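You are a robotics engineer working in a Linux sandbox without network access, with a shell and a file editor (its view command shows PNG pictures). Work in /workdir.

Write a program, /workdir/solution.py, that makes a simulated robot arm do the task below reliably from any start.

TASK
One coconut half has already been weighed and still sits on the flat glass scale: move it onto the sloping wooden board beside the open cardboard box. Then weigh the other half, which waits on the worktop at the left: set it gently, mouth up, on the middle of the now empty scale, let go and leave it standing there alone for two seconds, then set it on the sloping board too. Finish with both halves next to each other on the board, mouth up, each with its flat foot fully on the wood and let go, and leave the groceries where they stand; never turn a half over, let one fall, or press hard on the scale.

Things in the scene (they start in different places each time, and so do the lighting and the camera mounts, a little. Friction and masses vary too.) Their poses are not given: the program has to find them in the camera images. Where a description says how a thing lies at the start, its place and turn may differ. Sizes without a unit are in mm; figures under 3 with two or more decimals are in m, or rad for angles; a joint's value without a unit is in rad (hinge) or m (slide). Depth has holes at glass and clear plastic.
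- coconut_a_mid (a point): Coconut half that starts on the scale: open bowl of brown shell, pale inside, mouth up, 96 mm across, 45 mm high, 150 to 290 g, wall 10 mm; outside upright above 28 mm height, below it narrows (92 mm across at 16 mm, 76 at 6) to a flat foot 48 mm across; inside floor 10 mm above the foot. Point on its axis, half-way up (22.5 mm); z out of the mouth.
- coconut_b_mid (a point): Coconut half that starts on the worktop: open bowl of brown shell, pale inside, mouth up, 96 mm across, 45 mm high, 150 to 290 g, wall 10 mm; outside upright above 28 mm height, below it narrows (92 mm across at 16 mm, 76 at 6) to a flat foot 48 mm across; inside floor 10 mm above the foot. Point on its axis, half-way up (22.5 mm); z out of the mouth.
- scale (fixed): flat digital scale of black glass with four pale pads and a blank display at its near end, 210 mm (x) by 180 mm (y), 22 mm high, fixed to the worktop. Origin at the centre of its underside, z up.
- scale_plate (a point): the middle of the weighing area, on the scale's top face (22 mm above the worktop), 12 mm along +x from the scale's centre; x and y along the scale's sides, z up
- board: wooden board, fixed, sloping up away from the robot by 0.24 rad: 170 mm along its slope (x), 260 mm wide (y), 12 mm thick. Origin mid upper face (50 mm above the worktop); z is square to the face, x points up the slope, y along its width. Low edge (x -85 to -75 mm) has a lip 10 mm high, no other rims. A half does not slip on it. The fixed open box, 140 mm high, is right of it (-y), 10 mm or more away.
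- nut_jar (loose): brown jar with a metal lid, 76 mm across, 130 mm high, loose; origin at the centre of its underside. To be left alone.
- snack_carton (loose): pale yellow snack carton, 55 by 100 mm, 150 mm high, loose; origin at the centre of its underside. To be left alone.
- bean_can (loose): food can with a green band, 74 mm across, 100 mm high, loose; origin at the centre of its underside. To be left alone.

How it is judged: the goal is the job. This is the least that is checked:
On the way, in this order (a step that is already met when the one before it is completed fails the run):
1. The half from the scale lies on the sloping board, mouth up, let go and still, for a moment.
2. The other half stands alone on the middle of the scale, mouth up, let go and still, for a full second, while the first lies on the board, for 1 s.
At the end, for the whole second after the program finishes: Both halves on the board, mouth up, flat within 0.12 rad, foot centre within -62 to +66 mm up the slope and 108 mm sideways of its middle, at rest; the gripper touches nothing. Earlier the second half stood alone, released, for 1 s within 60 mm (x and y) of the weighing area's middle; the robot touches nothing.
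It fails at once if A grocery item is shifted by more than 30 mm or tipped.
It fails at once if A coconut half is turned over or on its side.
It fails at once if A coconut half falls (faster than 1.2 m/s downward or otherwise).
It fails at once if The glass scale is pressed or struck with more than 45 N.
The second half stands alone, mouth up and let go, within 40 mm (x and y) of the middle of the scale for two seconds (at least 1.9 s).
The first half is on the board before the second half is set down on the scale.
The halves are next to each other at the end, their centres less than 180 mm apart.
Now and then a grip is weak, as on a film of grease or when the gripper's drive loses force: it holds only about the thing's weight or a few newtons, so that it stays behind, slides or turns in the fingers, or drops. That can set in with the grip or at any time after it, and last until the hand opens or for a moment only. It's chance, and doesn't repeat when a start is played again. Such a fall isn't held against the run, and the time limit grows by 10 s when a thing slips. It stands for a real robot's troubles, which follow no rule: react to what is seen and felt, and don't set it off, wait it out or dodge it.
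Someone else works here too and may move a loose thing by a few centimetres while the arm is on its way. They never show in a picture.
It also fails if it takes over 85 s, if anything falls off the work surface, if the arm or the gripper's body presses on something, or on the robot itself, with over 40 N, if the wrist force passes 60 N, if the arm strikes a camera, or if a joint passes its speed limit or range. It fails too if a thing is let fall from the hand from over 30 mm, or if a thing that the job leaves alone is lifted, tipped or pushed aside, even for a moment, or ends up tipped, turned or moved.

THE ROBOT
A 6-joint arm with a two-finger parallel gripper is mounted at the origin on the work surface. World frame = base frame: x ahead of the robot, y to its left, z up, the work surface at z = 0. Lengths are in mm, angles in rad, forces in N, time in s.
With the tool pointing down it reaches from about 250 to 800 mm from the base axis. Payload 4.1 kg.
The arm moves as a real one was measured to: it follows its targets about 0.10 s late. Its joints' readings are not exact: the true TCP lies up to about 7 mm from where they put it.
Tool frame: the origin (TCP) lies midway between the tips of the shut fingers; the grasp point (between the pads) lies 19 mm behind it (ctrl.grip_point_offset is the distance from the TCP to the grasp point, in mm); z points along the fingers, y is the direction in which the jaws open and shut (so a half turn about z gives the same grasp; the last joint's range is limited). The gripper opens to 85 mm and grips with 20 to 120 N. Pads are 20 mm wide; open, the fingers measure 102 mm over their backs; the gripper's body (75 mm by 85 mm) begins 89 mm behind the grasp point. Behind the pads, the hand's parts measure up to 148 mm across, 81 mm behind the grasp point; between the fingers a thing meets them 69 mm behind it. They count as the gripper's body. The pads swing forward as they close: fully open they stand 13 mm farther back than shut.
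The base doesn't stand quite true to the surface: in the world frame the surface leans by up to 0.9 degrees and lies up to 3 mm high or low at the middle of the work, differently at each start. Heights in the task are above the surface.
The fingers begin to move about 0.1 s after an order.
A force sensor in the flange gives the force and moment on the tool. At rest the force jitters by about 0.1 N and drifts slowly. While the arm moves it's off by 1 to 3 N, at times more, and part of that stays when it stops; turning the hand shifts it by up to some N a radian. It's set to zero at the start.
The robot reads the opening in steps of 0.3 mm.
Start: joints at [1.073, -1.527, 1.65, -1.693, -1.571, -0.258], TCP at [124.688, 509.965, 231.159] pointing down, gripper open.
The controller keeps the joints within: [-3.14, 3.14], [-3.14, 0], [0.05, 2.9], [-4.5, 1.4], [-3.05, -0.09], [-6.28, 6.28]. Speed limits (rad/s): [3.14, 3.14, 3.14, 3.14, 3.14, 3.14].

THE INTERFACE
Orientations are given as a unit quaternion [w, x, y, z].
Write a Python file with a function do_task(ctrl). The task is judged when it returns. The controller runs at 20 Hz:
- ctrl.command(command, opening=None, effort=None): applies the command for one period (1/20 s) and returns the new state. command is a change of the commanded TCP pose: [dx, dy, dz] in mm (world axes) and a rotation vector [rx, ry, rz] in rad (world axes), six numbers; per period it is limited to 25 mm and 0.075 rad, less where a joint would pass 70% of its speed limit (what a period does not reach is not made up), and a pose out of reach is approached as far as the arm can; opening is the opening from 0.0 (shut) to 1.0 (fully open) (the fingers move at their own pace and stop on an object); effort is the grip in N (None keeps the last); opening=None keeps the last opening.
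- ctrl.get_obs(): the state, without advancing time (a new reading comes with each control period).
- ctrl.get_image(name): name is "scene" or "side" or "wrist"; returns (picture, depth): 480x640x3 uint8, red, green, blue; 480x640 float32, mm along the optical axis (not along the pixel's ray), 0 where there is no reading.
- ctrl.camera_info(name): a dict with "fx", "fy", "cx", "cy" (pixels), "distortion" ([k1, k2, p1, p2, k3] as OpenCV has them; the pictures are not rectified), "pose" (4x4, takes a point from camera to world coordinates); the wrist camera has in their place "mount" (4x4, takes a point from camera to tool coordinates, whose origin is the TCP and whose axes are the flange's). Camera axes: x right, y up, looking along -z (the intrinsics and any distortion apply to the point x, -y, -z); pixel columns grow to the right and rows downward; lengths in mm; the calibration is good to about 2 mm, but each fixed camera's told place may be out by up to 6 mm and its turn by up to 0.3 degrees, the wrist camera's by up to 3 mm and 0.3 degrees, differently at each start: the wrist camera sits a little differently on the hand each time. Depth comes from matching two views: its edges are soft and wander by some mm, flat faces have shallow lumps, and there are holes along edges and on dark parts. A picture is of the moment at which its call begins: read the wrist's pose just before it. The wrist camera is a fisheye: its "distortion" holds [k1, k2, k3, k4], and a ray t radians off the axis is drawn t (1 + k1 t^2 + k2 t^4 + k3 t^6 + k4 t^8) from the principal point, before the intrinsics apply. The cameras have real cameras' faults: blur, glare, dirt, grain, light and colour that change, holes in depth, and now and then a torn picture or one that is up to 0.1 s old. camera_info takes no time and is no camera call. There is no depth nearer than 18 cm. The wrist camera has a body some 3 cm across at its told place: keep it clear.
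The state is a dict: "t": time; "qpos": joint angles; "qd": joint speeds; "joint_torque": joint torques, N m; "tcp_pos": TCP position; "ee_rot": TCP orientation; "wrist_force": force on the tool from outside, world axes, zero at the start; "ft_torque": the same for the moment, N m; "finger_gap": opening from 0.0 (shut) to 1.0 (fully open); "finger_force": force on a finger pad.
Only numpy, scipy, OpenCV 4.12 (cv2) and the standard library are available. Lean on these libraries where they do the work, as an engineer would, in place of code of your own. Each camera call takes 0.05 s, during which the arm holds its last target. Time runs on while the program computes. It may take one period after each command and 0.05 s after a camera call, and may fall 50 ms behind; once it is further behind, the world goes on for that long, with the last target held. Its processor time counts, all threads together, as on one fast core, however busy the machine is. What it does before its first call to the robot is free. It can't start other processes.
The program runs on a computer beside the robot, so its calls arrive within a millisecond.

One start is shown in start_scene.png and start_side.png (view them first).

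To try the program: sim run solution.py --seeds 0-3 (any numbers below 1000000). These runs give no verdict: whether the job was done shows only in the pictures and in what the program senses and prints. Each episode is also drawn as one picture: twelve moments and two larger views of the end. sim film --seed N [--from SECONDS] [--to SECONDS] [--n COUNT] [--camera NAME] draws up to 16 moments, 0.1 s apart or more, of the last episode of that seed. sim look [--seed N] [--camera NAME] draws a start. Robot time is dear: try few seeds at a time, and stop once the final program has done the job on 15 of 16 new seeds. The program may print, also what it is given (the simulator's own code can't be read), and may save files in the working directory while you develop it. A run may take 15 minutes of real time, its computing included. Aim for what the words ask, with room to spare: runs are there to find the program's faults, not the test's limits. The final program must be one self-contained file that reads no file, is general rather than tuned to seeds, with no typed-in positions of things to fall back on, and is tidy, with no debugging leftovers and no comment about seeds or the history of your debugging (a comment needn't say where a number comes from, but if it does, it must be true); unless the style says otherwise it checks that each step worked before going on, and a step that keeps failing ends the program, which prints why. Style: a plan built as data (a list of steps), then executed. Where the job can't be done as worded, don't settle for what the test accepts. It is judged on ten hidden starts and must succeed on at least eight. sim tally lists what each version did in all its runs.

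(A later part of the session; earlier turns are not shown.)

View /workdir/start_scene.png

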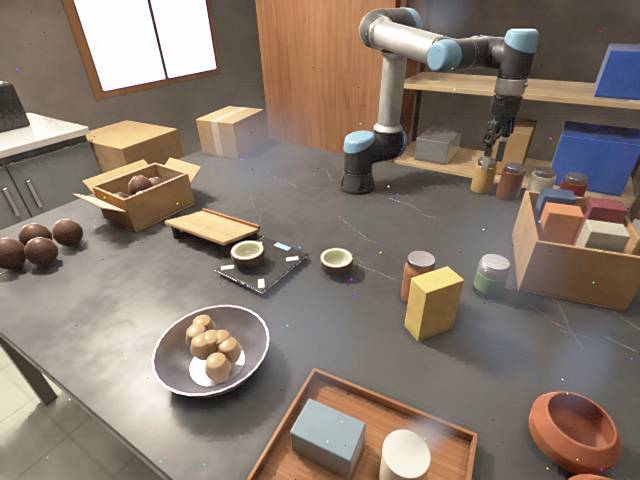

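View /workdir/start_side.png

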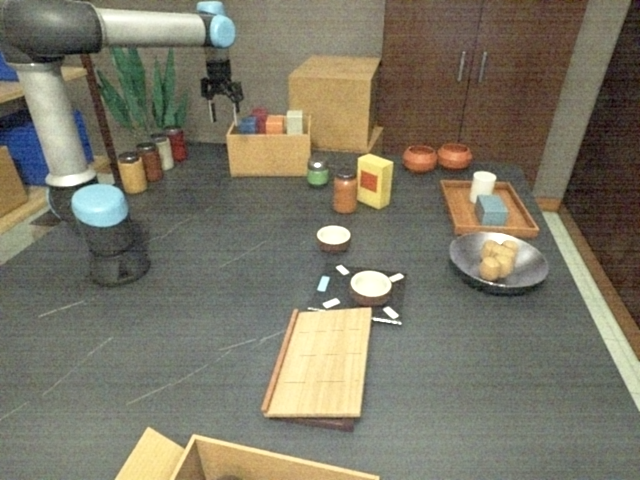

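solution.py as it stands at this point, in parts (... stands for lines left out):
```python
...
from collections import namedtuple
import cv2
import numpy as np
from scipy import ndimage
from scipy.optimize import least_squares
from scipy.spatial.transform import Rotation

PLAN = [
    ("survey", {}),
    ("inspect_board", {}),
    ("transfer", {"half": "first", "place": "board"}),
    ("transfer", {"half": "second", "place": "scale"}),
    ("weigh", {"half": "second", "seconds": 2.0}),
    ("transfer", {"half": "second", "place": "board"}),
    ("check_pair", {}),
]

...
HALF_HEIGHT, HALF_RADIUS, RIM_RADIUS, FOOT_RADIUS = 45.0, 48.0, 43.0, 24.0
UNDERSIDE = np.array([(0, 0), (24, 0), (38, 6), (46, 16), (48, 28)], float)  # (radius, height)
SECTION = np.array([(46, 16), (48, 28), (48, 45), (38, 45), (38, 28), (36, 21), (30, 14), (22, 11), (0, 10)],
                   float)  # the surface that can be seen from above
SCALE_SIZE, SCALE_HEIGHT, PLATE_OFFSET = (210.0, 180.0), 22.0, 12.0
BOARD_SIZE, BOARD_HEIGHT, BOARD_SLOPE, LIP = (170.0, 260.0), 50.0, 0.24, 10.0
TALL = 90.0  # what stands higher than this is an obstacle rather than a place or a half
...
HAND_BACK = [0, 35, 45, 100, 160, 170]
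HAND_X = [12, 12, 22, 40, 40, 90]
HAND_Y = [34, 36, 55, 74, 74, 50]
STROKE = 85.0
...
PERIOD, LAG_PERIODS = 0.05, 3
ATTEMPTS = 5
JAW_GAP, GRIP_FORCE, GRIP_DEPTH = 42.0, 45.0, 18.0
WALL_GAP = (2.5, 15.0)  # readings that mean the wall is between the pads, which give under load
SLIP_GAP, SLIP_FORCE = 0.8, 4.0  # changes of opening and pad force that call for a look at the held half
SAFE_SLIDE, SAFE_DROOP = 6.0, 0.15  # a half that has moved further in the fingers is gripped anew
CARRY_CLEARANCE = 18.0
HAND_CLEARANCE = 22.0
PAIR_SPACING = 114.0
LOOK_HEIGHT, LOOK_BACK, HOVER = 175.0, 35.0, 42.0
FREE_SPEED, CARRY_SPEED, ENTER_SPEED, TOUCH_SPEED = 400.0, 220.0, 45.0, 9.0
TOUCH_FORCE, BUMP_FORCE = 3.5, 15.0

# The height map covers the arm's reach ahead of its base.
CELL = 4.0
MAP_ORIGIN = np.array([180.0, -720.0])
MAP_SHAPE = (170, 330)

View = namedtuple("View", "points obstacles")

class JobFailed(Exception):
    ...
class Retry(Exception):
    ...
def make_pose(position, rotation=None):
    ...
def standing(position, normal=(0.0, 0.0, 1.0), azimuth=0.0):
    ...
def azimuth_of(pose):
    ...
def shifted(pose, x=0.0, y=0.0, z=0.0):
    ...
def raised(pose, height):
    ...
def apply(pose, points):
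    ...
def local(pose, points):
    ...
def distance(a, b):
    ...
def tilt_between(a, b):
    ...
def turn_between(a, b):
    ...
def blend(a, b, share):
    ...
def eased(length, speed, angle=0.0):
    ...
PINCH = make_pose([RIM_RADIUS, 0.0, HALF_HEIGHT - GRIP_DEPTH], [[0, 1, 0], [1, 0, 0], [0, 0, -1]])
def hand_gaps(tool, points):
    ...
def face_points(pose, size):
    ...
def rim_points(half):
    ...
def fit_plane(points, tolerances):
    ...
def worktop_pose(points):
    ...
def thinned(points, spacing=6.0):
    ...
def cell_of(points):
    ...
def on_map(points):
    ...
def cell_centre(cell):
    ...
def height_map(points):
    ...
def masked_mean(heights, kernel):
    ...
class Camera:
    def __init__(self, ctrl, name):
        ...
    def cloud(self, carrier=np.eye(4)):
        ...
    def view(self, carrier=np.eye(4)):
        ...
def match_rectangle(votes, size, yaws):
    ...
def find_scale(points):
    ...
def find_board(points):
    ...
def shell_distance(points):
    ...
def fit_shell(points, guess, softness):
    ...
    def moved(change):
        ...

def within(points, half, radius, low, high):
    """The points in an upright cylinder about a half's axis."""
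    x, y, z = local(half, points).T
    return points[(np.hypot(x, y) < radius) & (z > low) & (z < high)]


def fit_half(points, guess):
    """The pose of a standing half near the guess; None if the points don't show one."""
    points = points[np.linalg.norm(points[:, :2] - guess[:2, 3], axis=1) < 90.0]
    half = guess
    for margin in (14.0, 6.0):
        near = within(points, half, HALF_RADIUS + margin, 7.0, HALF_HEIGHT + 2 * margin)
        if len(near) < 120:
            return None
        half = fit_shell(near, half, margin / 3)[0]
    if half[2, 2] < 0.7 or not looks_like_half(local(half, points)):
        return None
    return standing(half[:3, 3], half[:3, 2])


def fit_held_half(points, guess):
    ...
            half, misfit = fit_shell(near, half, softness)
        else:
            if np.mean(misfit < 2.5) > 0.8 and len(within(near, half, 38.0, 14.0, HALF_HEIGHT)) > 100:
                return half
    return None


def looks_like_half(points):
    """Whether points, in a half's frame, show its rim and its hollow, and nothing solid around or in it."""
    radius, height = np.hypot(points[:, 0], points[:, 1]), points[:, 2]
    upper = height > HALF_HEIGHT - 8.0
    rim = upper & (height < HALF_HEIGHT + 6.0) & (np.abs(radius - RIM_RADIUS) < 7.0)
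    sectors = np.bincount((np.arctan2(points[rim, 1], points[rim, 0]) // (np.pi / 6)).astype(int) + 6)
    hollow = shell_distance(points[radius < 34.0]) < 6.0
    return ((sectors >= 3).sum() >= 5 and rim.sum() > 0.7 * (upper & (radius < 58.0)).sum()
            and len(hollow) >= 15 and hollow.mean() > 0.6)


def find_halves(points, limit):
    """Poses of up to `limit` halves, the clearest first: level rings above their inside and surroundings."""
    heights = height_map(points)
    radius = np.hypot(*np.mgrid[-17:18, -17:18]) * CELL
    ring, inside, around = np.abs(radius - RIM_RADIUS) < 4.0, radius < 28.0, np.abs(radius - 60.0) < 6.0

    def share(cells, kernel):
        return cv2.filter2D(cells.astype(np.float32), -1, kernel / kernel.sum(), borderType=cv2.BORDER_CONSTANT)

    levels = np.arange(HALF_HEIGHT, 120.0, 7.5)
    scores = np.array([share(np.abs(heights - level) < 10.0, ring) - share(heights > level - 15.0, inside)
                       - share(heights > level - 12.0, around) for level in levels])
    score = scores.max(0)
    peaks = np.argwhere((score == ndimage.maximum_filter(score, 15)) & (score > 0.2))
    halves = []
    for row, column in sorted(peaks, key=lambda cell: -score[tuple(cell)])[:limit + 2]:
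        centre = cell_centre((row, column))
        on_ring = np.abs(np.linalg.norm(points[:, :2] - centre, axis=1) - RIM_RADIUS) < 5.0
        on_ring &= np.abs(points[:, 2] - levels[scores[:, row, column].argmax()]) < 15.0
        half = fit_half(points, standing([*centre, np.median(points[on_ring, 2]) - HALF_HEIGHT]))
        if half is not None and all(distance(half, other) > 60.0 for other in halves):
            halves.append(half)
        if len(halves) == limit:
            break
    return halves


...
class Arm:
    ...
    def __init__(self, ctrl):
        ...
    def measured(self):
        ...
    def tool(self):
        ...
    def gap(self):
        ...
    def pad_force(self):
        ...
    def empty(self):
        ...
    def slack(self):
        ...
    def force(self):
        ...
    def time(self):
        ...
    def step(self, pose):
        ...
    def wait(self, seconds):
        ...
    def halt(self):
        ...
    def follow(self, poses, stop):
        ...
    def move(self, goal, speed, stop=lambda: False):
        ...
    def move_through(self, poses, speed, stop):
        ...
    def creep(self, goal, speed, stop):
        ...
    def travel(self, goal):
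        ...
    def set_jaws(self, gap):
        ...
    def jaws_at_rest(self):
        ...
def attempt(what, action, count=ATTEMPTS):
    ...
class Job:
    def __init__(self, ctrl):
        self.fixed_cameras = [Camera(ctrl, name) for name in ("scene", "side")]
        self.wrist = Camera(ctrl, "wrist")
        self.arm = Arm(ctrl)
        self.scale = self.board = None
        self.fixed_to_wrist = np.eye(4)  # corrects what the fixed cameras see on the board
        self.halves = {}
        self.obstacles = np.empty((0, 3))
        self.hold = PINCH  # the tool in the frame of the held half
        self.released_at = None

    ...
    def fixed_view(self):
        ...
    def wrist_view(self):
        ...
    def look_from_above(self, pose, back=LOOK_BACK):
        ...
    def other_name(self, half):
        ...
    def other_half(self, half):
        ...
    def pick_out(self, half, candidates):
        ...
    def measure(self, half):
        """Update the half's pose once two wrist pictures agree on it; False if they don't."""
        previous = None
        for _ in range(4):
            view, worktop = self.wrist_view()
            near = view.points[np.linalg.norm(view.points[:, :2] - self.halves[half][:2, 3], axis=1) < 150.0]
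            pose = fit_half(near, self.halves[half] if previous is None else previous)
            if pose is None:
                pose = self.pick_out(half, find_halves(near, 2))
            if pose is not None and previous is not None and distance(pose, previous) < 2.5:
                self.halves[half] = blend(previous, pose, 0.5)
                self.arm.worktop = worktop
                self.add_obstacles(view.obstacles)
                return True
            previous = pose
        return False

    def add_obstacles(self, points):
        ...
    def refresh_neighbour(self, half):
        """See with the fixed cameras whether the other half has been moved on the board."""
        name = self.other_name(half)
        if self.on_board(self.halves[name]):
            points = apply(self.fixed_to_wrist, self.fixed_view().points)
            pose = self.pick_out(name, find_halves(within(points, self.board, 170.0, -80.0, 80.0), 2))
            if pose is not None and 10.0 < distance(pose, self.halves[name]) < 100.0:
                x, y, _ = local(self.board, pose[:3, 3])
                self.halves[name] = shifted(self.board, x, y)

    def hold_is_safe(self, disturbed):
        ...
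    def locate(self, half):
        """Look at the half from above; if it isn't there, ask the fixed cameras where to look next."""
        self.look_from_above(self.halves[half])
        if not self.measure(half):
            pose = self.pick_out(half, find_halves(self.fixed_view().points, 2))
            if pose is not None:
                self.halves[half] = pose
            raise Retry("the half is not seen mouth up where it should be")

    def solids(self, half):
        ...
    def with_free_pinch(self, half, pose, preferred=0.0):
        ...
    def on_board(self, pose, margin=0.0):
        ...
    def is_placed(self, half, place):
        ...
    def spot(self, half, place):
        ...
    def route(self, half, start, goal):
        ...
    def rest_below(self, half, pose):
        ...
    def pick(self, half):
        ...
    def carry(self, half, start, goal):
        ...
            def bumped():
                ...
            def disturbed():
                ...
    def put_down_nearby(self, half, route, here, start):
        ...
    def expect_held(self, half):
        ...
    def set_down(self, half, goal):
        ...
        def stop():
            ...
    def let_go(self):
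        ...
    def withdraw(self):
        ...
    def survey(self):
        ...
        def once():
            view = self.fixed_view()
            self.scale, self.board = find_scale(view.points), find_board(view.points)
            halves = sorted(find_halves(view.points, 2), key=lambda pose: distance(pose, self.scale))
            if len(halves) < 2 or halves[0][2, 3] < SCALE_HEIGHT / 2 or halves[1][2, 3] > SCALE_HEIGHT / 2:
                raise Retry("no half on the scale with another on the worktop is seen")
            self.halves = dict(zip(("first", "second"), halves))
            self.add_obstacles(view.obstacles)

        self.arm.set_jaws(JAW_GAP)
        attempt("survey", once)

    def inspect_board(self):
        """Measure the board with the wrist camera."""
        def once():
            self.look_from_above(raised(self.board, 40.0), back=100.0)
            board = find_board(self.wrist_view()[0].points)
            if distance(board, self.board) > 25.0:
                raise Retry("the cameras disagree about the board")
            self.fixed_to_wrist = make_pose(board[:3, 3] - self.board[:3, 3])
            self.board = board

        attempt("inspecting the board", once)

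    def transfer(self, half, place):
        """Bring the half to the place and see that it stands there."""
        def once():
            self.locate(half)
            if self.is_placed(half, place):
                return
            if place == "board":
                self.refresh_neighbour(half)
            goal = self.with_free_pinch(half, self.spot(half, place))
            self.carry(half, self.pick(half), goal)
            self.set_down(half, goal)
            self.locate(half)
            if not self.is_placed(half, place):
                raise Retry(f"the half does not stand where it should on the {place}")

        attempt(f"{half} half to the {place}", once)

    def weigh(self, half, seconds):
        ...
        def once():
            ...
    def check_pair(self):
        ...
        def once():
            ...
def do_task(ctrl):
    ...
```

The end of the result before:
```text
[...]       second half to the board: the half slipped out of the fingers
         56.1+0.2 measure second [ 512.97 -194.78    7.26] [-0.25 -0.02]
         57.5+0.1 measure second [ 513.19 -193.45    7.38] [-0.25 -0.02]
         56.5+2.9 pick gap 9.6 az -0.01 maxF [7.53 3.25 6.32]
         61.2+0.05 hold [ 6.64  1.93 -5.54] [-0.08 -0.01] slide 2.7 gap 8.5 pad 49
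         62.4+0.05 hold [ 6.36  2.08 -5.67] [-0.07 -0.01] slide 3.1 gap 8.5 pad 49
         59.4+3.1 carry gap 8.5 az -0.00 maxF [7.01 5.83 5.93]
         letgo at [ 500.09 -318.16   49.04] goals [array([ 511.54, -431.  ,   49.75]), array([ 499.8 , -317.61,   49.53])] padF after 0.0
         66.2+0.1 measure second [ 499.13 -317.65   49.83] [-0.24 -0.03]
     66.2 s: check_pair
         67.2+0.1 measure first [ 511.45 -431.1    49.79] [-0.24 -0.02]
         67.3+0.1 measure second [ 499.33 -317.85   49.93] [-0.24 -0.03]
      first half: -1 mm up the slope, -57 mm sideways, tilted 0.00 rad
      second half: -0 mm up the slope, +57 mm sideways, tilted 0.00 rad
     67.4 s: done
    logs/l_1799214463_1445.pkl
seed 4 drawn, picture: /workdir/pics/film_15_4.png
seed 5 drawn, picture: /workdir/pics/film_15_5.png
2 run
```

```bash
cd /workdir; mkdir -p d2; cat > probe2.py <<'E'
import pickle,time,os
def do_task(ctrl):
    out={}
    for n in ("scene","side"):
        out['info_'+n]=ctrl.camera_info(n); out[n]=[ctrl.get_image(n) for _ in range(3)]
    fn=f'd2/s_{time.time():.2f}_{os.getpid()}.pkl'; print(fn); pickle.dump(out,open(fn,'wb'))
E
sim run probe2.py --seeds 5-28 | grep -e "^seed.*ran" -e d2/ | paste - - | awk '{print $2,$NF}' | tr -d : > d2/index; 
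cat > off2.py <<'E'
import pickle,numpy as np,solution as S,geo,cv2,sys
np.set_printoptions(precision=2,suppress=True,linewidth=200)
class C:
    def __init__(s,D): s.D=D
    def camera_info(s,n): return s.D['info_'+n]
    def get_image(s,n): return s.im
_l=S.looks_like_half
def ll(points):
    radius, height = np.hypot(points[:, 0], points[:, 1]), points[:, 2]
    upper = height > 37; rim = upper & (height < 51) & (np.abs(radius - 43) < 7.0)
    sectors = np.bincount((np.arctan2(points[rim, 1], points[rim, 0]) // (np.pi / 6)).astype(int) + 6)
    hollow = S.shell_distance(points[radius < 34.0]) < 6.0
    r=_l(points); T.append(f"[{'OK' if r else 'no'} s{(sectors>=3).sum()} r{rim.sum()/max(1,(upper&(radius<58)).sum()):.2f} n{len(hollow)} h{hollow.mean() if len(hollow) else 0:.2f}]"); return r
S.looks_like_half=ll
maps=[]
for line in open('d2/index'):
    seed,f=line.split(); D=pickle.load(open(f,'rb')); c=C(D); cams={n:S.Camera(c,n) for n in('scene','side')}
    for k in range(3):
        V=[];T=[]
        for n in cams: c.im=D[n][k]; V.append(cams[n].view()[0])
        P=np.vstack([v.points for v in V])
        try: s=S.find_scale(P); b=S.find_board(P)
        except S.Retry as e: print(seed,k,e); continue
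        H=S.find_halves(P,2)
        if k==0 or len(H)<2: print(seed,k,'MISS' if len(H)<2 else '',s[:2,3],b[:2,3],[h[:3,3].round() for h in H],*T)
        if k==0:
            im=geo.hmap(P,4)
            for Q in [S.rim_points(h) for h in H]+[S.face_points(s,S.SCALE_SIZE)[[0,29,-1,-30]],S.face_points(b,S.BOARD_SIZE)[[0,23,-1,-24]]]:
                cv2.polylines(im,[np.c_[(Q[:,0]-100)/4,(700-Q[:,1])/4].astype(np.int32)],True,(255,255,255))
            cv2.putText(im,seed,(3,340),0,.6,(255,255,255)); maps.append(im)
cv2.imwrite('pics/m.png',np.vstack([np.hstack(maps[i:i+8]) for i in(0,8,16)]))
E
python3 off2.py
```

View /workdir/pics/m.png

```text
5 0  [506. -70.] [ 502. -378.] [array([469., -58.,  22.]), array([443., 383.,   2.])] [OK s12 r0.86 n393 h0.76] [OK s11 r0.75 n285 h0.74]
5 2 MISS [506. -66.] [ 502. -378.] [array([468., -60.,  22.])] [OK s12 r0.85 n358 h0.78] [no s12 r0.74 n245 h0.54]
6 0  [622. -42.] [ 410. -246.] [array([634., -31.,  22.]), array([646., 139.,  -1.])] [OK s12 r0.89 n399 h0.74] [OK s12 r0.83 n343 h0.78]
7 0  [446. -30.] [ 542. -426.] [array([567., 353.,   2.]), array([456.,   2.,  23.])] [OK s12 r0.80 n349 h0.74] [OK s12 r0.77 n377 h0.76]
8 0 MISS [558. 114.] [ 590. -290.] [] [no s12 r0.65 n367 h0.64] [no s12 r0.60 n355 h0.41]
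8 1 MISS [558. 114.] [ 590. -290.] [] [no s12 r0.59 n390 h0.55] [no s7 r0.67 n346 h0.75]
8 2 MISS [558. 114.] [ 590. -294.] [] [no s12 r0.66 n413 h0.71] [no s8 r0.69 n329 h0.64]
9 0  [466.  98.] [ 386. -254.] [array([482., 143.,  23.]), array([469., 292.,   3.])] [OK s12 r0.82 n318 h0.78] [OK s12 r0.81 n335 h0.76]
10 0  [478. -74.] [ 470. -398.] [array([451., -41.,  23.]), array([500., 329.,  -1.])] [OK s12 r0.84 n395 h0.81] [OK s12 r0.77 n235 h0.63]
11 0 MISS [470.  94.] [ 478. -454.] [array([609., 229.,   0.])] [OK s12 r0.89 n321 h0.66] [no s12 r0.88 n192 h0.59]
11 2 MISS [470.  94.] [ 474. -454.] [array([609., 230.,  -0.])] [no s12 r0.88 n244 h0.58] [OK s12 r0.89 n344 h0.65]
12 0  [446. -50.] [ 570. -382.] [array([491., -66.,  23.]), array([636., 308.,   1.])] [OK s12 r0.77 n474 h0.75] [OK s12 r0.74 n407 h0.66]
13 0  [510. -78.] [ 466. -418.] [array([536., -90.,  23.]), array([621., 301.,  -1.])] [OK s12 r0.85 n406 h0.79] [OK s12 r0.87 n311 h0.76]
14 0  [470.  70.] [ 550. -282.] [array([594., 318.,   1.]), array([501.,  68.,  24.])] [OK s12 r0.80 n359 h0.67] [OK s12 r0.80 n347 h0.80]
15 0  [466. -90.] [ 522. -354.] [array([421., -82.,  22.]), array([508., 289.,   0.])] [OK s12 r0.84 n316 h0.73] [OK s12 r0.84 n266 h0.63]
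16 0 MISS [614.  86.] [ 362. -226.] [] [no s12 r0.62 n462 h0.64] [no s12 r0.64 n319 h0.51]
16 1 MISS [614.  86.] [ 362. -226.] [] [no s12 r0.63 n442 h0.57] [no s12 r0.65 n369 h0.62]
16 2 MISS [610.  86.] [ 362. -226.] [] [no s12 r0.63 n442 h0.61] [no s12 r0.57 n357 h0.49]
17 0 MISS [506.  10.] [ 510. -306.] [array([447., -24.,  21.])] [OK s12 r0.72 n343 h0.64] [no s12 r0.73 n270 h0.60]
17 1 MISS [506.  10.] [ 510. -306.] [array([447., -25.,  22.])] [OK s12 r0.76 n349 h0.66] [no s12 r0.72 n270 h0.55]
17 2 MISS [506.  10.] [ 510. -306.] [array([446., -25.,  22.])] [OK s12 r0.75 n333 h0.67] [no s12 r0.72 n313 h0.51]
18 0  [426.  74.] [ 418. -386.] [array([569., 293.,   0.]), array([456.,  43.,  23.])] [OK s12 r0.84 n305 h0.70] [OK s12 r0.89 n328 h0.71]
19 0  [498. 110.] [ 482. -410.] [array([531.,  76.,  21.]), array([494., 320.,   1.])] [OK s12 r0.82 n262 h0.65] [OK s12 r0.80 n270 h0.68]
20 0  [562. -82.] [ 566. -434.] [array([ 499., -121.,   21.]), array([495., 271.,  -0.])] [OK s12 r0.85 n433 h0.79] [OK s12 r0.81 n251 h0.69]
20 1 MISS [562. -82.] [ 566. -434.] [array([ 500., -122.,   22.])] [OK s12 r0.85 n420 h0.76] [no s12 r0.83 n268 h0.59]
21 0  [474. -78.] [ 482. -450.] [array([488., -43.,  21.]), array([568., 362.,   2.])] [OK s12 r0.79 n386 h0.79] [OK s10 r0.74 n382 h0.79]
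22 0  [ 538. -134.] [ 434. -406.] [array([ 518., -134.,   22.]), array([504., 330.,   1.])] [OK s12 r0.83 n424 h0.78] [OK s12 r0.73 n293 h0.72]
22 1 MISS [ 538. -134.] [ 434. -406.] [array([ 521., -132.,   21.])] [OK s12 r0.86 n444 h0.75] [no s12 r0.76 n351 h0.58]
22 2 MISS [ 538. -134.] [ 430. -406.] [array([ 521., -133.,   21.])] [OK s12 r0.82 n441 h0.74] [no s12 r0.71 n331 h0.54]
23 0  [530.  62.] [ 510. -418.] [array([594.,  83.,  24.]), array([543., 348.,   2.])] [OK s12 r0.80 n391 h0.80] [OK s12 r0.72 n369 h0.78]
23 2 MISS [530.  62.] [ 510. -418.] [array([595.,  84.,  22.])] [OK s12 r0.72 n410 h0.75] [no s12 r0.68 n360 h0.73]
24 0 MISS [426. -78.] [ 490. -386.] [array([425., -89.,  22.])] [OK s12 r0.81 n386 h0.73] [no s12 r0.68 n329 h0.68]
25 0 MISS [ 586. -142.] [ 506. -402.] [array([ 610., -150.,   21.])] [OK s12 r0.89 n482 h0.78] [no s12 r0.83 n313 h0.60]
25 1 MISS [ 586. -142.] [ 506. -406.] [array([ 610., -150.,   21.])] [OK s12 r0.89 n496 h0.73] [no s12 r0.85 n300 h0.57]
25 2 MISS [ 586. -142.] [ 506. -406.] [array([ 607., -151.,   22.])] [OK s12 r0.91 n500 h0.78] [no s12 r0.83 n295 h0.51]
26 0  [442.  14.] [ 486. -418.] [array([428., -33.,  22.]), array([602., 200.,   1.])] [OK s12 r0.82 n352 h0.78] [OK s12 r0.78 n400 h0.78]
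27 0 MISS [530. -62.] [ 562. -362.] [array([578., 417.,   0.])] [no s12 r0.66 n539 h0.60] [OK s12 r0.78 n322 h0.75]
27 1 MISS [530. -62.] [ 562. -358.] [array([578., 416.,  -0.])] [no s12 r0.67 n493 h0.55] [OK s12 r0.75 n388 h0.70]
27 2 MISS [526. -62.] [ 562. -358.] [array([579., 416.,   0.])] [no s12 r0.65 n567 h0.64] [OK s12 r0.77 n366 h0.65]
28 0 MISS [662.  70.] [ 638. -314.] [array([650.,  33.,  22.])] [OK s12 r0.81 n396 h0.78] [no s8 r0.68 n316 h0.69]
```

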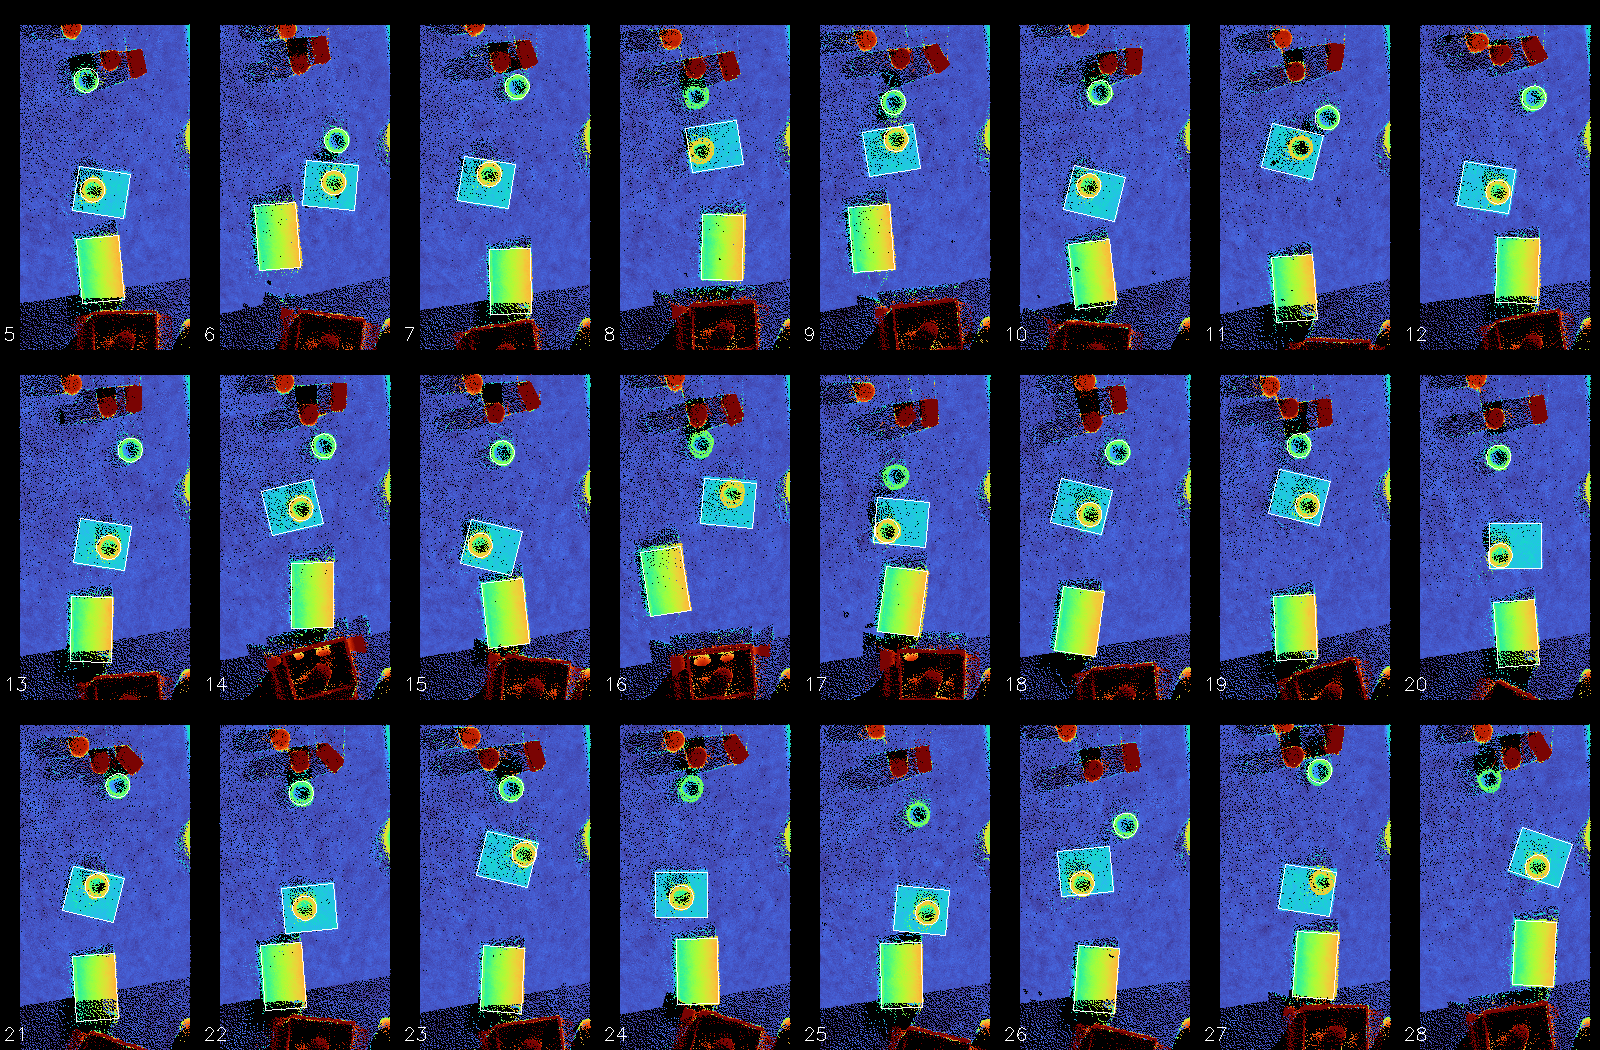

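```bash
cd /workdir; python3 - <<'E'
s=open('solution.py').read()
def rep(a,b,n=1):
    global s
    assert s.count(a)==n,(a,s.count(a))
    s=s.replace(a,b)
def between(a,b,new):
    global s
    i=s.index(a); j=s.index(b,i); s=s[:i]+new+s[j:]
between("def looks_like_half","def find_halves",'''def looks_like_half(points, tolerance):
    """Whether points, in a half's frame, show its rim and its hollow, and nothing solid around or in it."""
    radius, height = np.hypot(points[:, 0], points[:, 1]), points[:, 2]
    upper = height > HALF_HEIGHT - 8.0
    rim = upper & (height < HALF_HEIGHT + tolerance) & (np.abs(radius - RIM_RADIUS) < tolerance + 1.0)
    sectors = np.bincount((np.arctan2(points[rim, 1], points[rim, 0]) // (np.pi / 6)).astype(int) + 6)
    hollow = shell_distance(points[radius < 34.0]) < tolerance
    return ((sectors >= 3).sum() >= 5 and rim.sum() > 0.65 * (upper & (radius < 58.0)).sum()
            and len(hollow) >= 15 and hollow.mean() > 0.6)


''')
rep("def fit_half(points, guess):","def fit_half(points, guess, tolerance):")
rep("looks_like_half(local(half, points))","looks_like_half(local(half, points), tolerance)")
rep("def find_halves(points, limit):\n    \"\"\"Poses of up to `limit` halves,","def find_halves(points, tolerance):\n    \"\"\"Poses of up to two halves,")
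rep("[:limit + 2]","[:4]"); rep("len(halves) == limit","len(halves) == 2")
rep("- HALF_HEIGHT]))\n        if half is not None","- HALF_HEIGHT]), tolerance)\n        if half is not None")
rep("if previous is None else previous)","if previous is None else previous, WRIST_TOLERANCE)")
rep("find_halves(near, 2)","find_halves(near, WRIST_TOLERANCE)")
rep("find_halves(self.fixed_view().points, 2)","find_halves(self.fixed_view().points, FIXED_TOLERANCE)")
rep("find_halves(view.points, 2)","find_halves(view.points, FIXED_TOLERANCE)")
rep('''            points = apply(self.fixed_to_wrist, self.fixed_view().points)
            pose = self.pick_out(name, find_halves(within(points, self.board, 170.0, -80.0, 80.0), 2))
            if pose is not None and 10.0 < distance''','''            points = within(self.fixed_view().points, self.board, 170.0, -80.0, 80.0)
            pose = self.pick_out(name, find_halves(points, FIXED_TOLERANCE))
            if pose is not None and FIXED_TOLERANCE < distance''')
rep("        self.fixed_to_wrist = np.eye(4)  # corrects what the fixed cameras see on the board\n","")
rep("# The height map covers","WRIST_TOLERANCE, FIXED_TOLERANCE = 6.0, 13.0  # how far depth readings may lie from a true surface\n\n# The height map covers")
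rep("15.0\n\nWRIST_TOL","15.0\nWRIST_TOL")
between("    def inspect_board","    def transfer",'''    def inspect(self, fixture):
        """Measure the board or the scale with the wrist camera, until two sightings agree."""
        def once():
            before = getattr(self, fixture)
            self.look_from_above(raised(before, 40.0), back=100.0)
            pose = {"board": find_board, "scale": find_scale}[fixture](self.wrist_view()[0].points)
            setattr(self, fixture, pose)
            if distance(pose, before) > 20.0:
                raise Retry("it is not where it was seen before")

        attempt(f"inspecting the {fixture}", once)

''')
rep('''    ("inspect_board", {}),
''','''    ("inspect", {"fixture": "board"}),
    ("inspect", {"fixture": "scale"}),
''')
open('solution.py','w').write(s)
o=open('off2.py').read()
o=o.replace("def ll(points):","def ll(points,tol):").replace("height < 51","height < 45+tol").replace("< 7.0)","< tol+1)").replace("< 6.0\n","< tol\n").replace("_l(points)","_l(points,tol)").replace("find_halves(P,2)","find_halves(P,S.FIXED_TOLERANCE)")
open('off2.py','w').write(o)
E
python3 off2.py
```

```text
5 0  [506. -70.] [ 502. -378.] [array([469., -58.,  22.]), array([443., 383.,   2.])] [OK s12 r1.00 n393 h0.92] [OK s11 r0.96 n285 h0.91]
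6 0  [622. -42.] [ 410. -246.] [array([634., -31.,  22.]), array([646., 139.,  -1.])] [OK s12 r1.00 n399 h0.94] [OK s12 r0.99 n343 h0.97]
7 0  [446. -30.] [ 542. -426.] [array([567., 353.,   2.]), array([456.,   2.,  23.])] [OK s12 r1.00 n349 h0.93] [OK s12 r1.00 n377 h0.94]
8 0  [558. 114.] [ 590. -290.] [array([507., 100.,  22.]), array([490., 311.,  -1.])] [OK s12 r0.99 n367 h0.96] [OK s12 r0.94 n355 h0.86]
9 0  [466.  98.] [ 386. -254.] [array([482., 143.,  23.]), array([469., 292.,   3.])] [OK s12 r1.00 n318 h0.93] [OK s12 r0.98 n335 h0.93]
10 0  [478. -74.] [ 470. -398.] [array([451., -41.,  23.]), array([500., 329.,  -1.])] [OK s12 r1.00 n395 h0.94] [OK s12 r0.97 n235 h0.88]
11 0  [470.  94.] [ 478. -454.] [array([609., 229.,   0.]), array([500., 110.,  20.])] [OK s12 r1.00 n321 h0.88] [OK s12 r0.98 n192 h0.92]
12 0  [446. -50.] [ 570. -382.] [array([491., -66.,  23.]), array([636., 308.,   1.])] [OK s12 r1.00 n474 h0.96] [OK s12 r0.98 n407 h0.91]
13 0  [510. -78.] [ 466. -418.] [array([536., -90.,  23.]), array([621., 301.,  -1.])] [OK s12 r0.99 n406 h0.95] [OK s12 r0.99 n311 h0.93]
14 0  [470.  70.] [ 550. -282.] [array([594., 318.,   1.]), array([501.,  68.,  24.])] [OK s12 r1.00 n359 h0.94] [OK s12 r1.00 n347 h0.97]
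15 0  [466. -90.] [ 522. -354.] [array([421., -82.,  22.]), array([508., 289.,   0.])] [OK s12 r0.99 n316 h0.94] [OK s12 r0.99 n266 h0.90]
16 0  [614.  86.] [ 362. -226.] [array([628., 125.,  23.]), array([505., 320.,  -0.])] [OK s12 r0.95 n462 h0.96] [OK s12 r0.97 n319 h0.92]
17 0  [506.  10.] [ 510. -306.] [array([447., -24.,  21.]), array([485., 194.,  -1.])] [OK s12 r0.99 n343 h0.95] [OK s12 r0.98 n270 h0.87]
18 0  [426.  74.] [ 418. -386.] [array([569., 293.,   0.]), array([456.,  43.,  23.])] [OK s12 r1.00 n305 h0.94] [OK s12 r0.99 n328 h0.93]
19 0  [498. 110.] [ 482. -410.] [array([531.,  76.,  21.]), array([494., 320.,   1.])] [OK s12 r0.99 n262 h0.85] [OK s12 r0.99 n270 h0.91]
20 0  [562. -82.] [ 566. -434.] [array([ 499., -121.,   21.]), array([495., 271.,  -0.])] [OK s12 r1.00 n433 h0.95] [OK s12 r1.00 n251 h0.92]
21 0  [474. -78.] [ 482. -450.] [array([488., -43.,  21.]), array([568., 362.,   2.])] [OK s12 r1.00 n386 h0.96] [OK s11 r0.99 n382 h0.97]
22 0  [ 538. -134.] [ 434. -406.] [array([ 518., -134.,   22.]), array([504., 330.,   1.])] [OK s12 r1.00 n424 h0.94] [OK s12 r0.99 n293 h0.96]
23 0  [530.  62.] [ 510. -418.] [array([594.,  83.,  24.]), array([543., 348.,   2.])] [OK s12 r1.00 n391 h0.96] [OK s12 r1.00 n369 h0.95]
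24 0  [426. -78.] [ 490. -386.] [array([425., -89.,  22.]), array([462., 347.,  -1.])] [OK s12 r0.99 n386 h0.94] [OK s12 r1.00 n329 h0.95]
25 0  [ 586. -142.] [ 506. -402.] [array([ 610., -150.,   21.]), array([568., 240.,  -0.])] [OK s12 r0.99 n482 h0.96] [OK s12 r0.98 n313 h0.87]
26 0  [442.  14.] [ 486. -418.] [array([428., -33.,  22.]), array([602., 200.,   1.])] [OK s12 r1.00 n352 h0.94] [OK s12 r1.00 n400 h0.96]
27 0  [530. -62.] [ 562. -362.] [array([588., -28.,  21.]), array([578., 417.,   0.])] [OK s12 r0.99 n539 h0.97] [OK s12 r0.98 n322 h0.94]
28 0  [662.  70.] [ 638. -314.] [array([650.,  33.,  22.]), array([452., 388.,   2.])] [OK s12 r1.00 n396 h0.94] [OK s10 r0.97 n316 h0.97]
```

```bash
cd /workdir; cat > inj3.py <<'E'
_w=Job.with_free_pinch
def wfp(self,half,pose,preferred=0.0):
    r=_w(self,half,pose,preferred); g=hand_gaps(r@PINCH,self.obstacles).min()
    if g<40: print(f'     pinch {half} at {r[:3,3]} az {azimuth_of(r):.2f} room to tall {g:.0f}')
    return r
Job.with_free_pinch=wfp
_r=Job.route
def rt(self,half,a,b):
    r=_r(self,half,a,b); print('     route z',np.array([p[2,3] for p in r])[::3].round()); return r
Job.route=rt
_l=looks_like_half
def ll(p,t):
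    r=_l(p,t)
    if not r: print('     rejected fit',t)
    return r
global looks_like_half
looks_like_half=ll
E
sed -i '/^global looks_like_half/d; 1i global looks_like_half' inj3.py
python3 mkdev.py 0 inj3.py; for s in 14 16-17 27-28; do sim run dev.py --seeds $s > out_$s.txt & done; wait; cat out_*.txt | grep -v -e set_down -e measure -e letgo; rm out_*
```

```text
seed 14: ran (51.64 s, 0.44 s of it while the program computed)
  peaks (forces smoothed over 0.04 s; joint_speed as a share of its limit): {'wrist_N': 12.04, 'joint_speed': 0.41}
  printed:
      0.1 s: survey
      0.5 s: inspect board
      5.3 s: inspect scale
      7.2 s: transfer first board
         8.1+2.8 pick gap 7.6 az 0.00 maxF [ 6.75  3.4  13.1 ]
         route z [40. 40. 41. 41. 42. 38. 41. 53. 63. 65. 65. 65. 65. 66. 66. 66. 67. 67.]
         11.6+0.05 hold [ 5.51 -1.91 -2.61] [-0.05 -0.02] slide 0.8 gap 7.3 pad 43
         14.7+0.05 hold [ 5.77 -2.02 -2.52] [-0.05 -0.02] slide 0.5 gap 7.3 pad 43
         10.9+3.9 carry gap 7.3 az -0.00 maxF [6.43 3.06 9.3 ]
     18.5 s: transfer second scale
         21.5+2.8 pick gap 8.5 az 0.00 maxF [2.29 1.38 5.96]
         route z [18. 18. 18. 20. 30. 40. 40. 40. 40. 40. 40. 40.]
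         24.3+0.05 hold [ 6.11 -1.4   0.88] [-0.06 -0.  ] slide -3.2 gap 9.6 pad 7
         24.2+2.8 carry gap 42.0 az -0.00 maxF [2.34 1.08 4.66]
      second half to the scale: the half slipped in the fingers or met something, and was put down
         28.1+2.8 pick gap 7.0 az -0.00 maxF [1.65 1.82 8.72]
         route z [18. 18. 18. 20. 30. 40. 40. 40. 40. 40. 40. 40.]
         31.5+0.05 hold [ 5.19 -0.44 -2.56] [-0.04 -0.  ] slide 0.9 gap 7.0 pad 42
         33.7+0.05 hold [ 5.41 -0.61 -2.39] [-0.05  0.  ] slide 0.5 gap 7.0 pad 42
         30.8+2.9 carry gap 7.0 az -0.00 maxF [1.87 1.69 6.28]
     37.6 s: weigh second 2.0
     38.9 s: transfer second board
         39.5+2.8 pick gap 7.6 az -0.00 maxF [ 6.78  1.65 12.92]
         route z [40. 41. 41. 42. 42. 42. 38. 48. 59. 64. 65. 66. 67.]
         43.0+0.05 hold [ 5.18 -0.62 -2.52] [-0.04  0.  ] slide 0.8 gap 7.3 pad 42
         45.4+0.05 hold [ 5.1  -0.7  -2.59] [-0.04  0.01] slide 1.0 gap 7.3 pad 42
         42.3+3.1 carry gap 7.3 az -0.00 maxF [6.07 1.42 9.58]
     49.2 s: check_pair
      first half: -2 mm up the slope, -56 mm sideways, tilted 0.00 rad
      second half: -1 mm up the slope, +57 mm sideways, tilted 0.01 rad
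     50.3 s: done
    logs/l_1799214681_14805.pkl
seed 14 drawn, picture: /workdir/pics/film_42_14.png
1 run
seed 16: ran (45.87 s, 0.47 s of it while the program computed)
  peaks (forces smoothed over 0.04 s; joint_speed as a share of its limit): {'wrist_N': 8.14, 'joint_speed': 0.5}; upsets: ['coconut_b was moved 20 mm at 9.3 s']
  printed:
      0.1 s: survey
      0.5 s: inspect board
      4.8 s: inspect scale
      6.8 s: transfer first board
         7.9+2.8 pick gap 8.2 az -0.00 maxF [4.53 3.66 8.46]
         route z [40. 40. 41. 41. 41. 42. 42. 42. 50. 62. 74. 85. 93. 92. 90. 87. 84. 80. 76. 72. 68.]
         11.3+0.05 hold [ 4.12 -3.   -1.88] [-0.04  0.  ] slide 0.2 gap 7.9 pad 43
         15.1+0.05 hold [ 4.   -3.28 -1.85] [-0.04  0.01] slide 0.2 gap 7.9 pad 43
         10.6+4.5 carry gap 7.9 az -0.01 maxF [3.22 2.7  6.39]
     18.9 s: transfer second scale
         pinch second at [523.75 324.48   0.41] az -0.00 room to tall 35
         pinch second at [523.61 324.7    0.41] az -0.00 room to tall 35
         21.7+2.8 pick gap 8.2 az -0.00 maxF [1.25 0.87 6.21]
         route z [18. 18. 18. 20. 31. 40. 40. 40. 40. 40. 40.]
         25.2+0.05 hold [ 4.17 -1.75 -2.68] [-0.04  0.02] slide 0.9 gap 8.2 pad 40
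         27.3+0.05 hold [ 4.05 -1.59 -2.75] [-0.04  0.01] slide 1.2 gap 8.2 pad 40
         24.5+2.8 carry gap 8.2 az 0.00 maxF [1.17 1.38 4.53]
     31.2 s: weigh second 2.0
     32.5 s: transfer second board
         33.2+2.8 pick gap 8.5 az 0.00 maxF [5.21 1.13 7.67]
         route z [40. 41. 41. 41. 42. 44. 55. 67. 78. 90. 92. 90. 86. 81. 76. 71.]
         36.6+0.05 hold [ 3.84 -1.68 -2.47] [-0.04  0.01] slide 0.9 gap 8.5 pad 41
         39.7+0.05 hold [ 3.85 -1.56 -2.33] [-0.04  0.01] slide 0.8 gap 8.5 pad 41
         35.9+3.8 carry gap 8.5 az -0.01 maxF [2.72 1.62 6.06]
     43.4 s: check_pair
      first half: -1 mm up the slope, -56 mm sideways, tilted 0.00 rad
      second half: -0 mm up the slope, +57 mm sideways, tilted 0.00 rad
     44.6 s: done
    logs/l_1799214673_14803.pkl
seed 17: ran (49.51 s, 0.46 s of it while the program computed)
  peaks (forces smoothed over 0.04 s; joint_speed as a share of its limit): {'wrist_N': 8.7, 'joint_speed': 0.41}
  printed:
      0.1 s: survey
      0.4 s: inspect board
      5.3 s: inspect scale
      6.9 s: transfer first board
         7.8+2.7 pick gap 8.2 az 0.00 maxF [ 4.78  1.19 10.6 ]
         route z [40. 41. 41. 42. 52. 61. 62. 63. 65. 66. 67. 67. 66. 66. 68.]
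         11.3+0.05 hold [ 4.31  0.42 -2.12] [-0.05 -0.  ] slide 0.3 gap 8.2 pad 42
         14.0+0.05 hold [ 4.01  0.77 -2.15] [-0.04 -0.01] slide 0.4 gap 8.2 pad 42
         10.6+3.5 carry gap 8.2 az 0.01 maxF [3.05 1.19 7.57]
     17.7 s: transfer second scale
         20.3+2.8 pick gap 9.0 az 0.00 maxF [2.43 1.11 6.32]
         route z [18. 22. 34. 40. 40. 40. 40. 40. 40.]
         23.8+0.05 hold [ 4.13  0.82 -2.18] [-0.05  0.  ] slide 0.4 gap 8.7 pad 41
         25.4+0.05 hold [ 4.05  0.63 -2.18] [-0.04  0.01] slide 0.4 gap 8.7 pad 41
         23.1+2.4 carry gap 8.7 az 0.00 maxF [1.91 1.34 5.54]
     29.2 s: weigh second 2.0
     30.5 s: transfer second board
         31.2+2.7 pick gap 9.0 az -0.00 maxF [5.35 2.3  9.03]
         route z [40. 41. 41. 42. 42. 45. 56. 65. 66. 67. 68. 68.]
         34.0+0.05 hold [ 2.74  0.48 -0.34] [-0.01  0.01] slide 0.1 gap 11.7 pad 14
         33.9+2.5 carry gap 42.0 az 0.00 maxF [2.43 3.46 5.38]
      second half to the board: the half slipped in the fingers or met something, and was put down
         37.6+2.8 pick gap 7.0 az -0.00 maxF [ 4.12  1.76 12.37]
         route z [40. 41. 41. 42. 42. 44. 54. 65. 66. 67. 67. 68.]
         41.1+0.05 hold [ 4.21  0.01 -2.57] [-0.05  0.  ] slide 0.7 gap 7.0 pad 42
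         43.3+0.05 hold [ 4.22  0.16 -2.59] [-0.05  0.  ] slide 0.6 gap 7.0 pad 42
         40.4+3.0 carry gap 7.0 az 0.01 maxF [3.22 2.11 7.05]
     47.1 s: check_pair
      first half: -2 mm up the slope, -56 mm sideways, tilted 0.00 rad
      second half: -0 mm up the slope, +58 mm sideways, tilted 0.00 rad
     48.2 s: done
    logs/l_1799214695_14806.pkl
seed 16 drawn, picture: /workdir/pics/film_41_16.png
seed 17 drawn, picture: /workdir/pics/film_41_17.png
2 run
seed 27: ran (48.33 s, 0.47 s of it while the program computed)
  peaks (forces smoothed over 0.04 s; joint_speed as a share of its limit): {'wrist_N': 13.56, 'joint_speed': 0.48}; upsets: ['coconut_b was moved 32 mm at 20.8 s']
  printed:
      0.1 s: survey
      0.5 s: inspect board
      5.6 s: inspect scale
      7.2 s: transfer first board
         8.2+2.8 pick gap 9.3 az -0.00 maxF [ 8.09  2.71 10.79]
         route z [40. 40. 41. 41. 42. 44. 55. 67. 72. 71. 71. 70. 70. 69. 69. 69. 68.]
         11.7+0.05 hold [ 5.54 -0.71 -2.5 ] [-0.03  0.  ] slide 1.5 gap 9.0 pad 42
         14.8+0.05 hold [ 5.47 -0.76 -2.49] [-0.03  0.  ] slide 1.4 gap 9.0 pad 42
         11.0+3.8 carry gap 9.0 az 0.00 maxF [6.81 2.57 9.25]
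     18.4 s: transfer second scale
         pinch second at [550.06 437.03   0.49] az -0.52 room to tall 22
         pinch second at [549.15 435.15   0.46] az -0.52 room to tall 21
         22.1+3.6 pick gap 7.9 az -0.52 maxF [2.29 1.87 8.89]
         route z [18. 18. 18. 18. 18. 18. 18. 18. 18. 18. 18. 18. 18. 18. 22. 33. 40. 40. 40. 40. 40.]
         26.5+0.05 hold [ 6.68 -1.51 -2.61] [-0.05  0.01] slide 0.6 gap 7.6 pad 42
         27.4+0.05 hold [ 8.06  0.44 -6.31] [-0.08 -0.02] slide 3.5 gap 6.7 pad 45
         30.8+0.05 hold [ 7.93  0.38 -6.27] [-0.08 -0.02] slide 3.5 gap 6.7 pad 45
         25.8+5.1 carry gap 6.7 az -0.00 maxF [2.01 1.82 6.68]
     34.6 s: weigh second 2.0
     35.9 s: transfer second board
         36.6+2.8 pick gap 7.3 az 0.00 maxF [ 8.61  2.56 18.18]
         route z [40. 41. 41. 42. 44. 53. 64. 67. 67. 68. 68.]
         40.1+0.05 hold [ 6.49  0.02 -2.55] [-0.05 -0.  ] slide 0.8 gap 7.0 pad 43
         42.1+0.05 hold [ 6.13  0.15 -2.6 ] [-0.04  0.  ] slide 1.1 gap 7.0 pad 43
         39.4+2.8 carry gap 7.0 az 0.00 maxF [ 6.86  2.77 10.9 ]
     45.9 s: check_pair
      first half: -0 mm up the slope, -57 mm sideways, tilted 0.00 rad
      second half: -1 mm up the slope, +58 mm sideways, tilted 0.00 rad
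     47.0 s: done
    logs/l_1799214667_14808.pkl
seed 28: ran (47.34 s, 0.44 s of it while the program computed)
  peaks (forces smoothed over 0.04 s; joint_speed as a share of its limit): {'wrist_N': 7.35, 'joint_speed': 0.52}
  printed:
      0.1 s: survey
      0.5 s: inspect board
      5.6 s: inspect scale
      7.5 s: transfer first board
         8.4+2.8 pick gap 8.7 az 0.00 maxF [2.77 1.32 6.52]
         route z [40. 40. 41. 41. 35. 34. 46. 58. 68. 70. 70. 69. 69. 69. 69. 68. 68. 68.]
         11.8+0.05 hold [ 4.04  0.93 -2.76] [-0.05 -0.  ] slide 0.6 gap 8.5 pad 44
         15.0+0.05 hold [ 4.    1.1  -2.64] [-0.06 -0.01] slide 0.4 gap 8.5 pad 44
         11.1+4.0 carry gap 8.5 az 0.00 maxF [2.68 1.46 6.02]
     18.6 s: transfer second scale
         pinch second at [454.95 386.65   0.36] az -0.52 room to tall 33
         pinch second at [455.59 385.95   0.35] az -0.52 room to tall 33
         22.0+3.6 pick gap 9.0 az -0.52 maxF [2.2  1.56 7.95]
         route z [18. 18. 18. 18. 18. 18. 18. 21. 33. 40. 40. 40. 40. 40. 40. 40. 40.]
         26.4+0.05 hold [ 3.44  1.52 -2.37] [-0.04  0.  ] slide 0.6 gap 8.7 pad 43
         29.3+0.05 hold [ 3.47  1.27 -2.43] [-0.05  0.01] slide 0.5 gap 8.7 pad 43
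         25.7+3.7 carry gap 8.7 az -0.00 maxF [2.33 1.47 6.75]
     33.1 s: weigh second 2.0
     34.4 s: transfer second board
         35.1+2.8 pick gap 8.7 az -0.00 maxF [3.88 2.39 7.84]
         route z [40. 40. 41. 41. 42. 41. 33. 41. 53. 65. 70. 69. 69. 68.]
         38.6+0.05 hold [ 3.45  1.72 -2.41] [-0.04 -0.  ] slide 0.6 gap 8.5 pad 43
         41.2+0.05 hold [ 3.38  1.43 -2.27] [-0.05  0.01] slide 0.4 gap 8.5 pad 43
         37.9+3.4 carry gap 8.5 az 0.00 maxF [2.82 2.15 7.12]
     44.9 s: check_pair
      first half: -16 mm up the slope, -56 mm sideways, tilted 0.01 rad
      second half: -15 mm up the slope, +57 mm sideways, tilted 0.00 rad
     46.0 s: done
    logs/l_1799214670_14810.pkl
seed 27 drawn, picture: /workdir/pics/film_44_27.png
seed 28 drawn, picture: /workdir/pics/film_44_28.png
2 run
```

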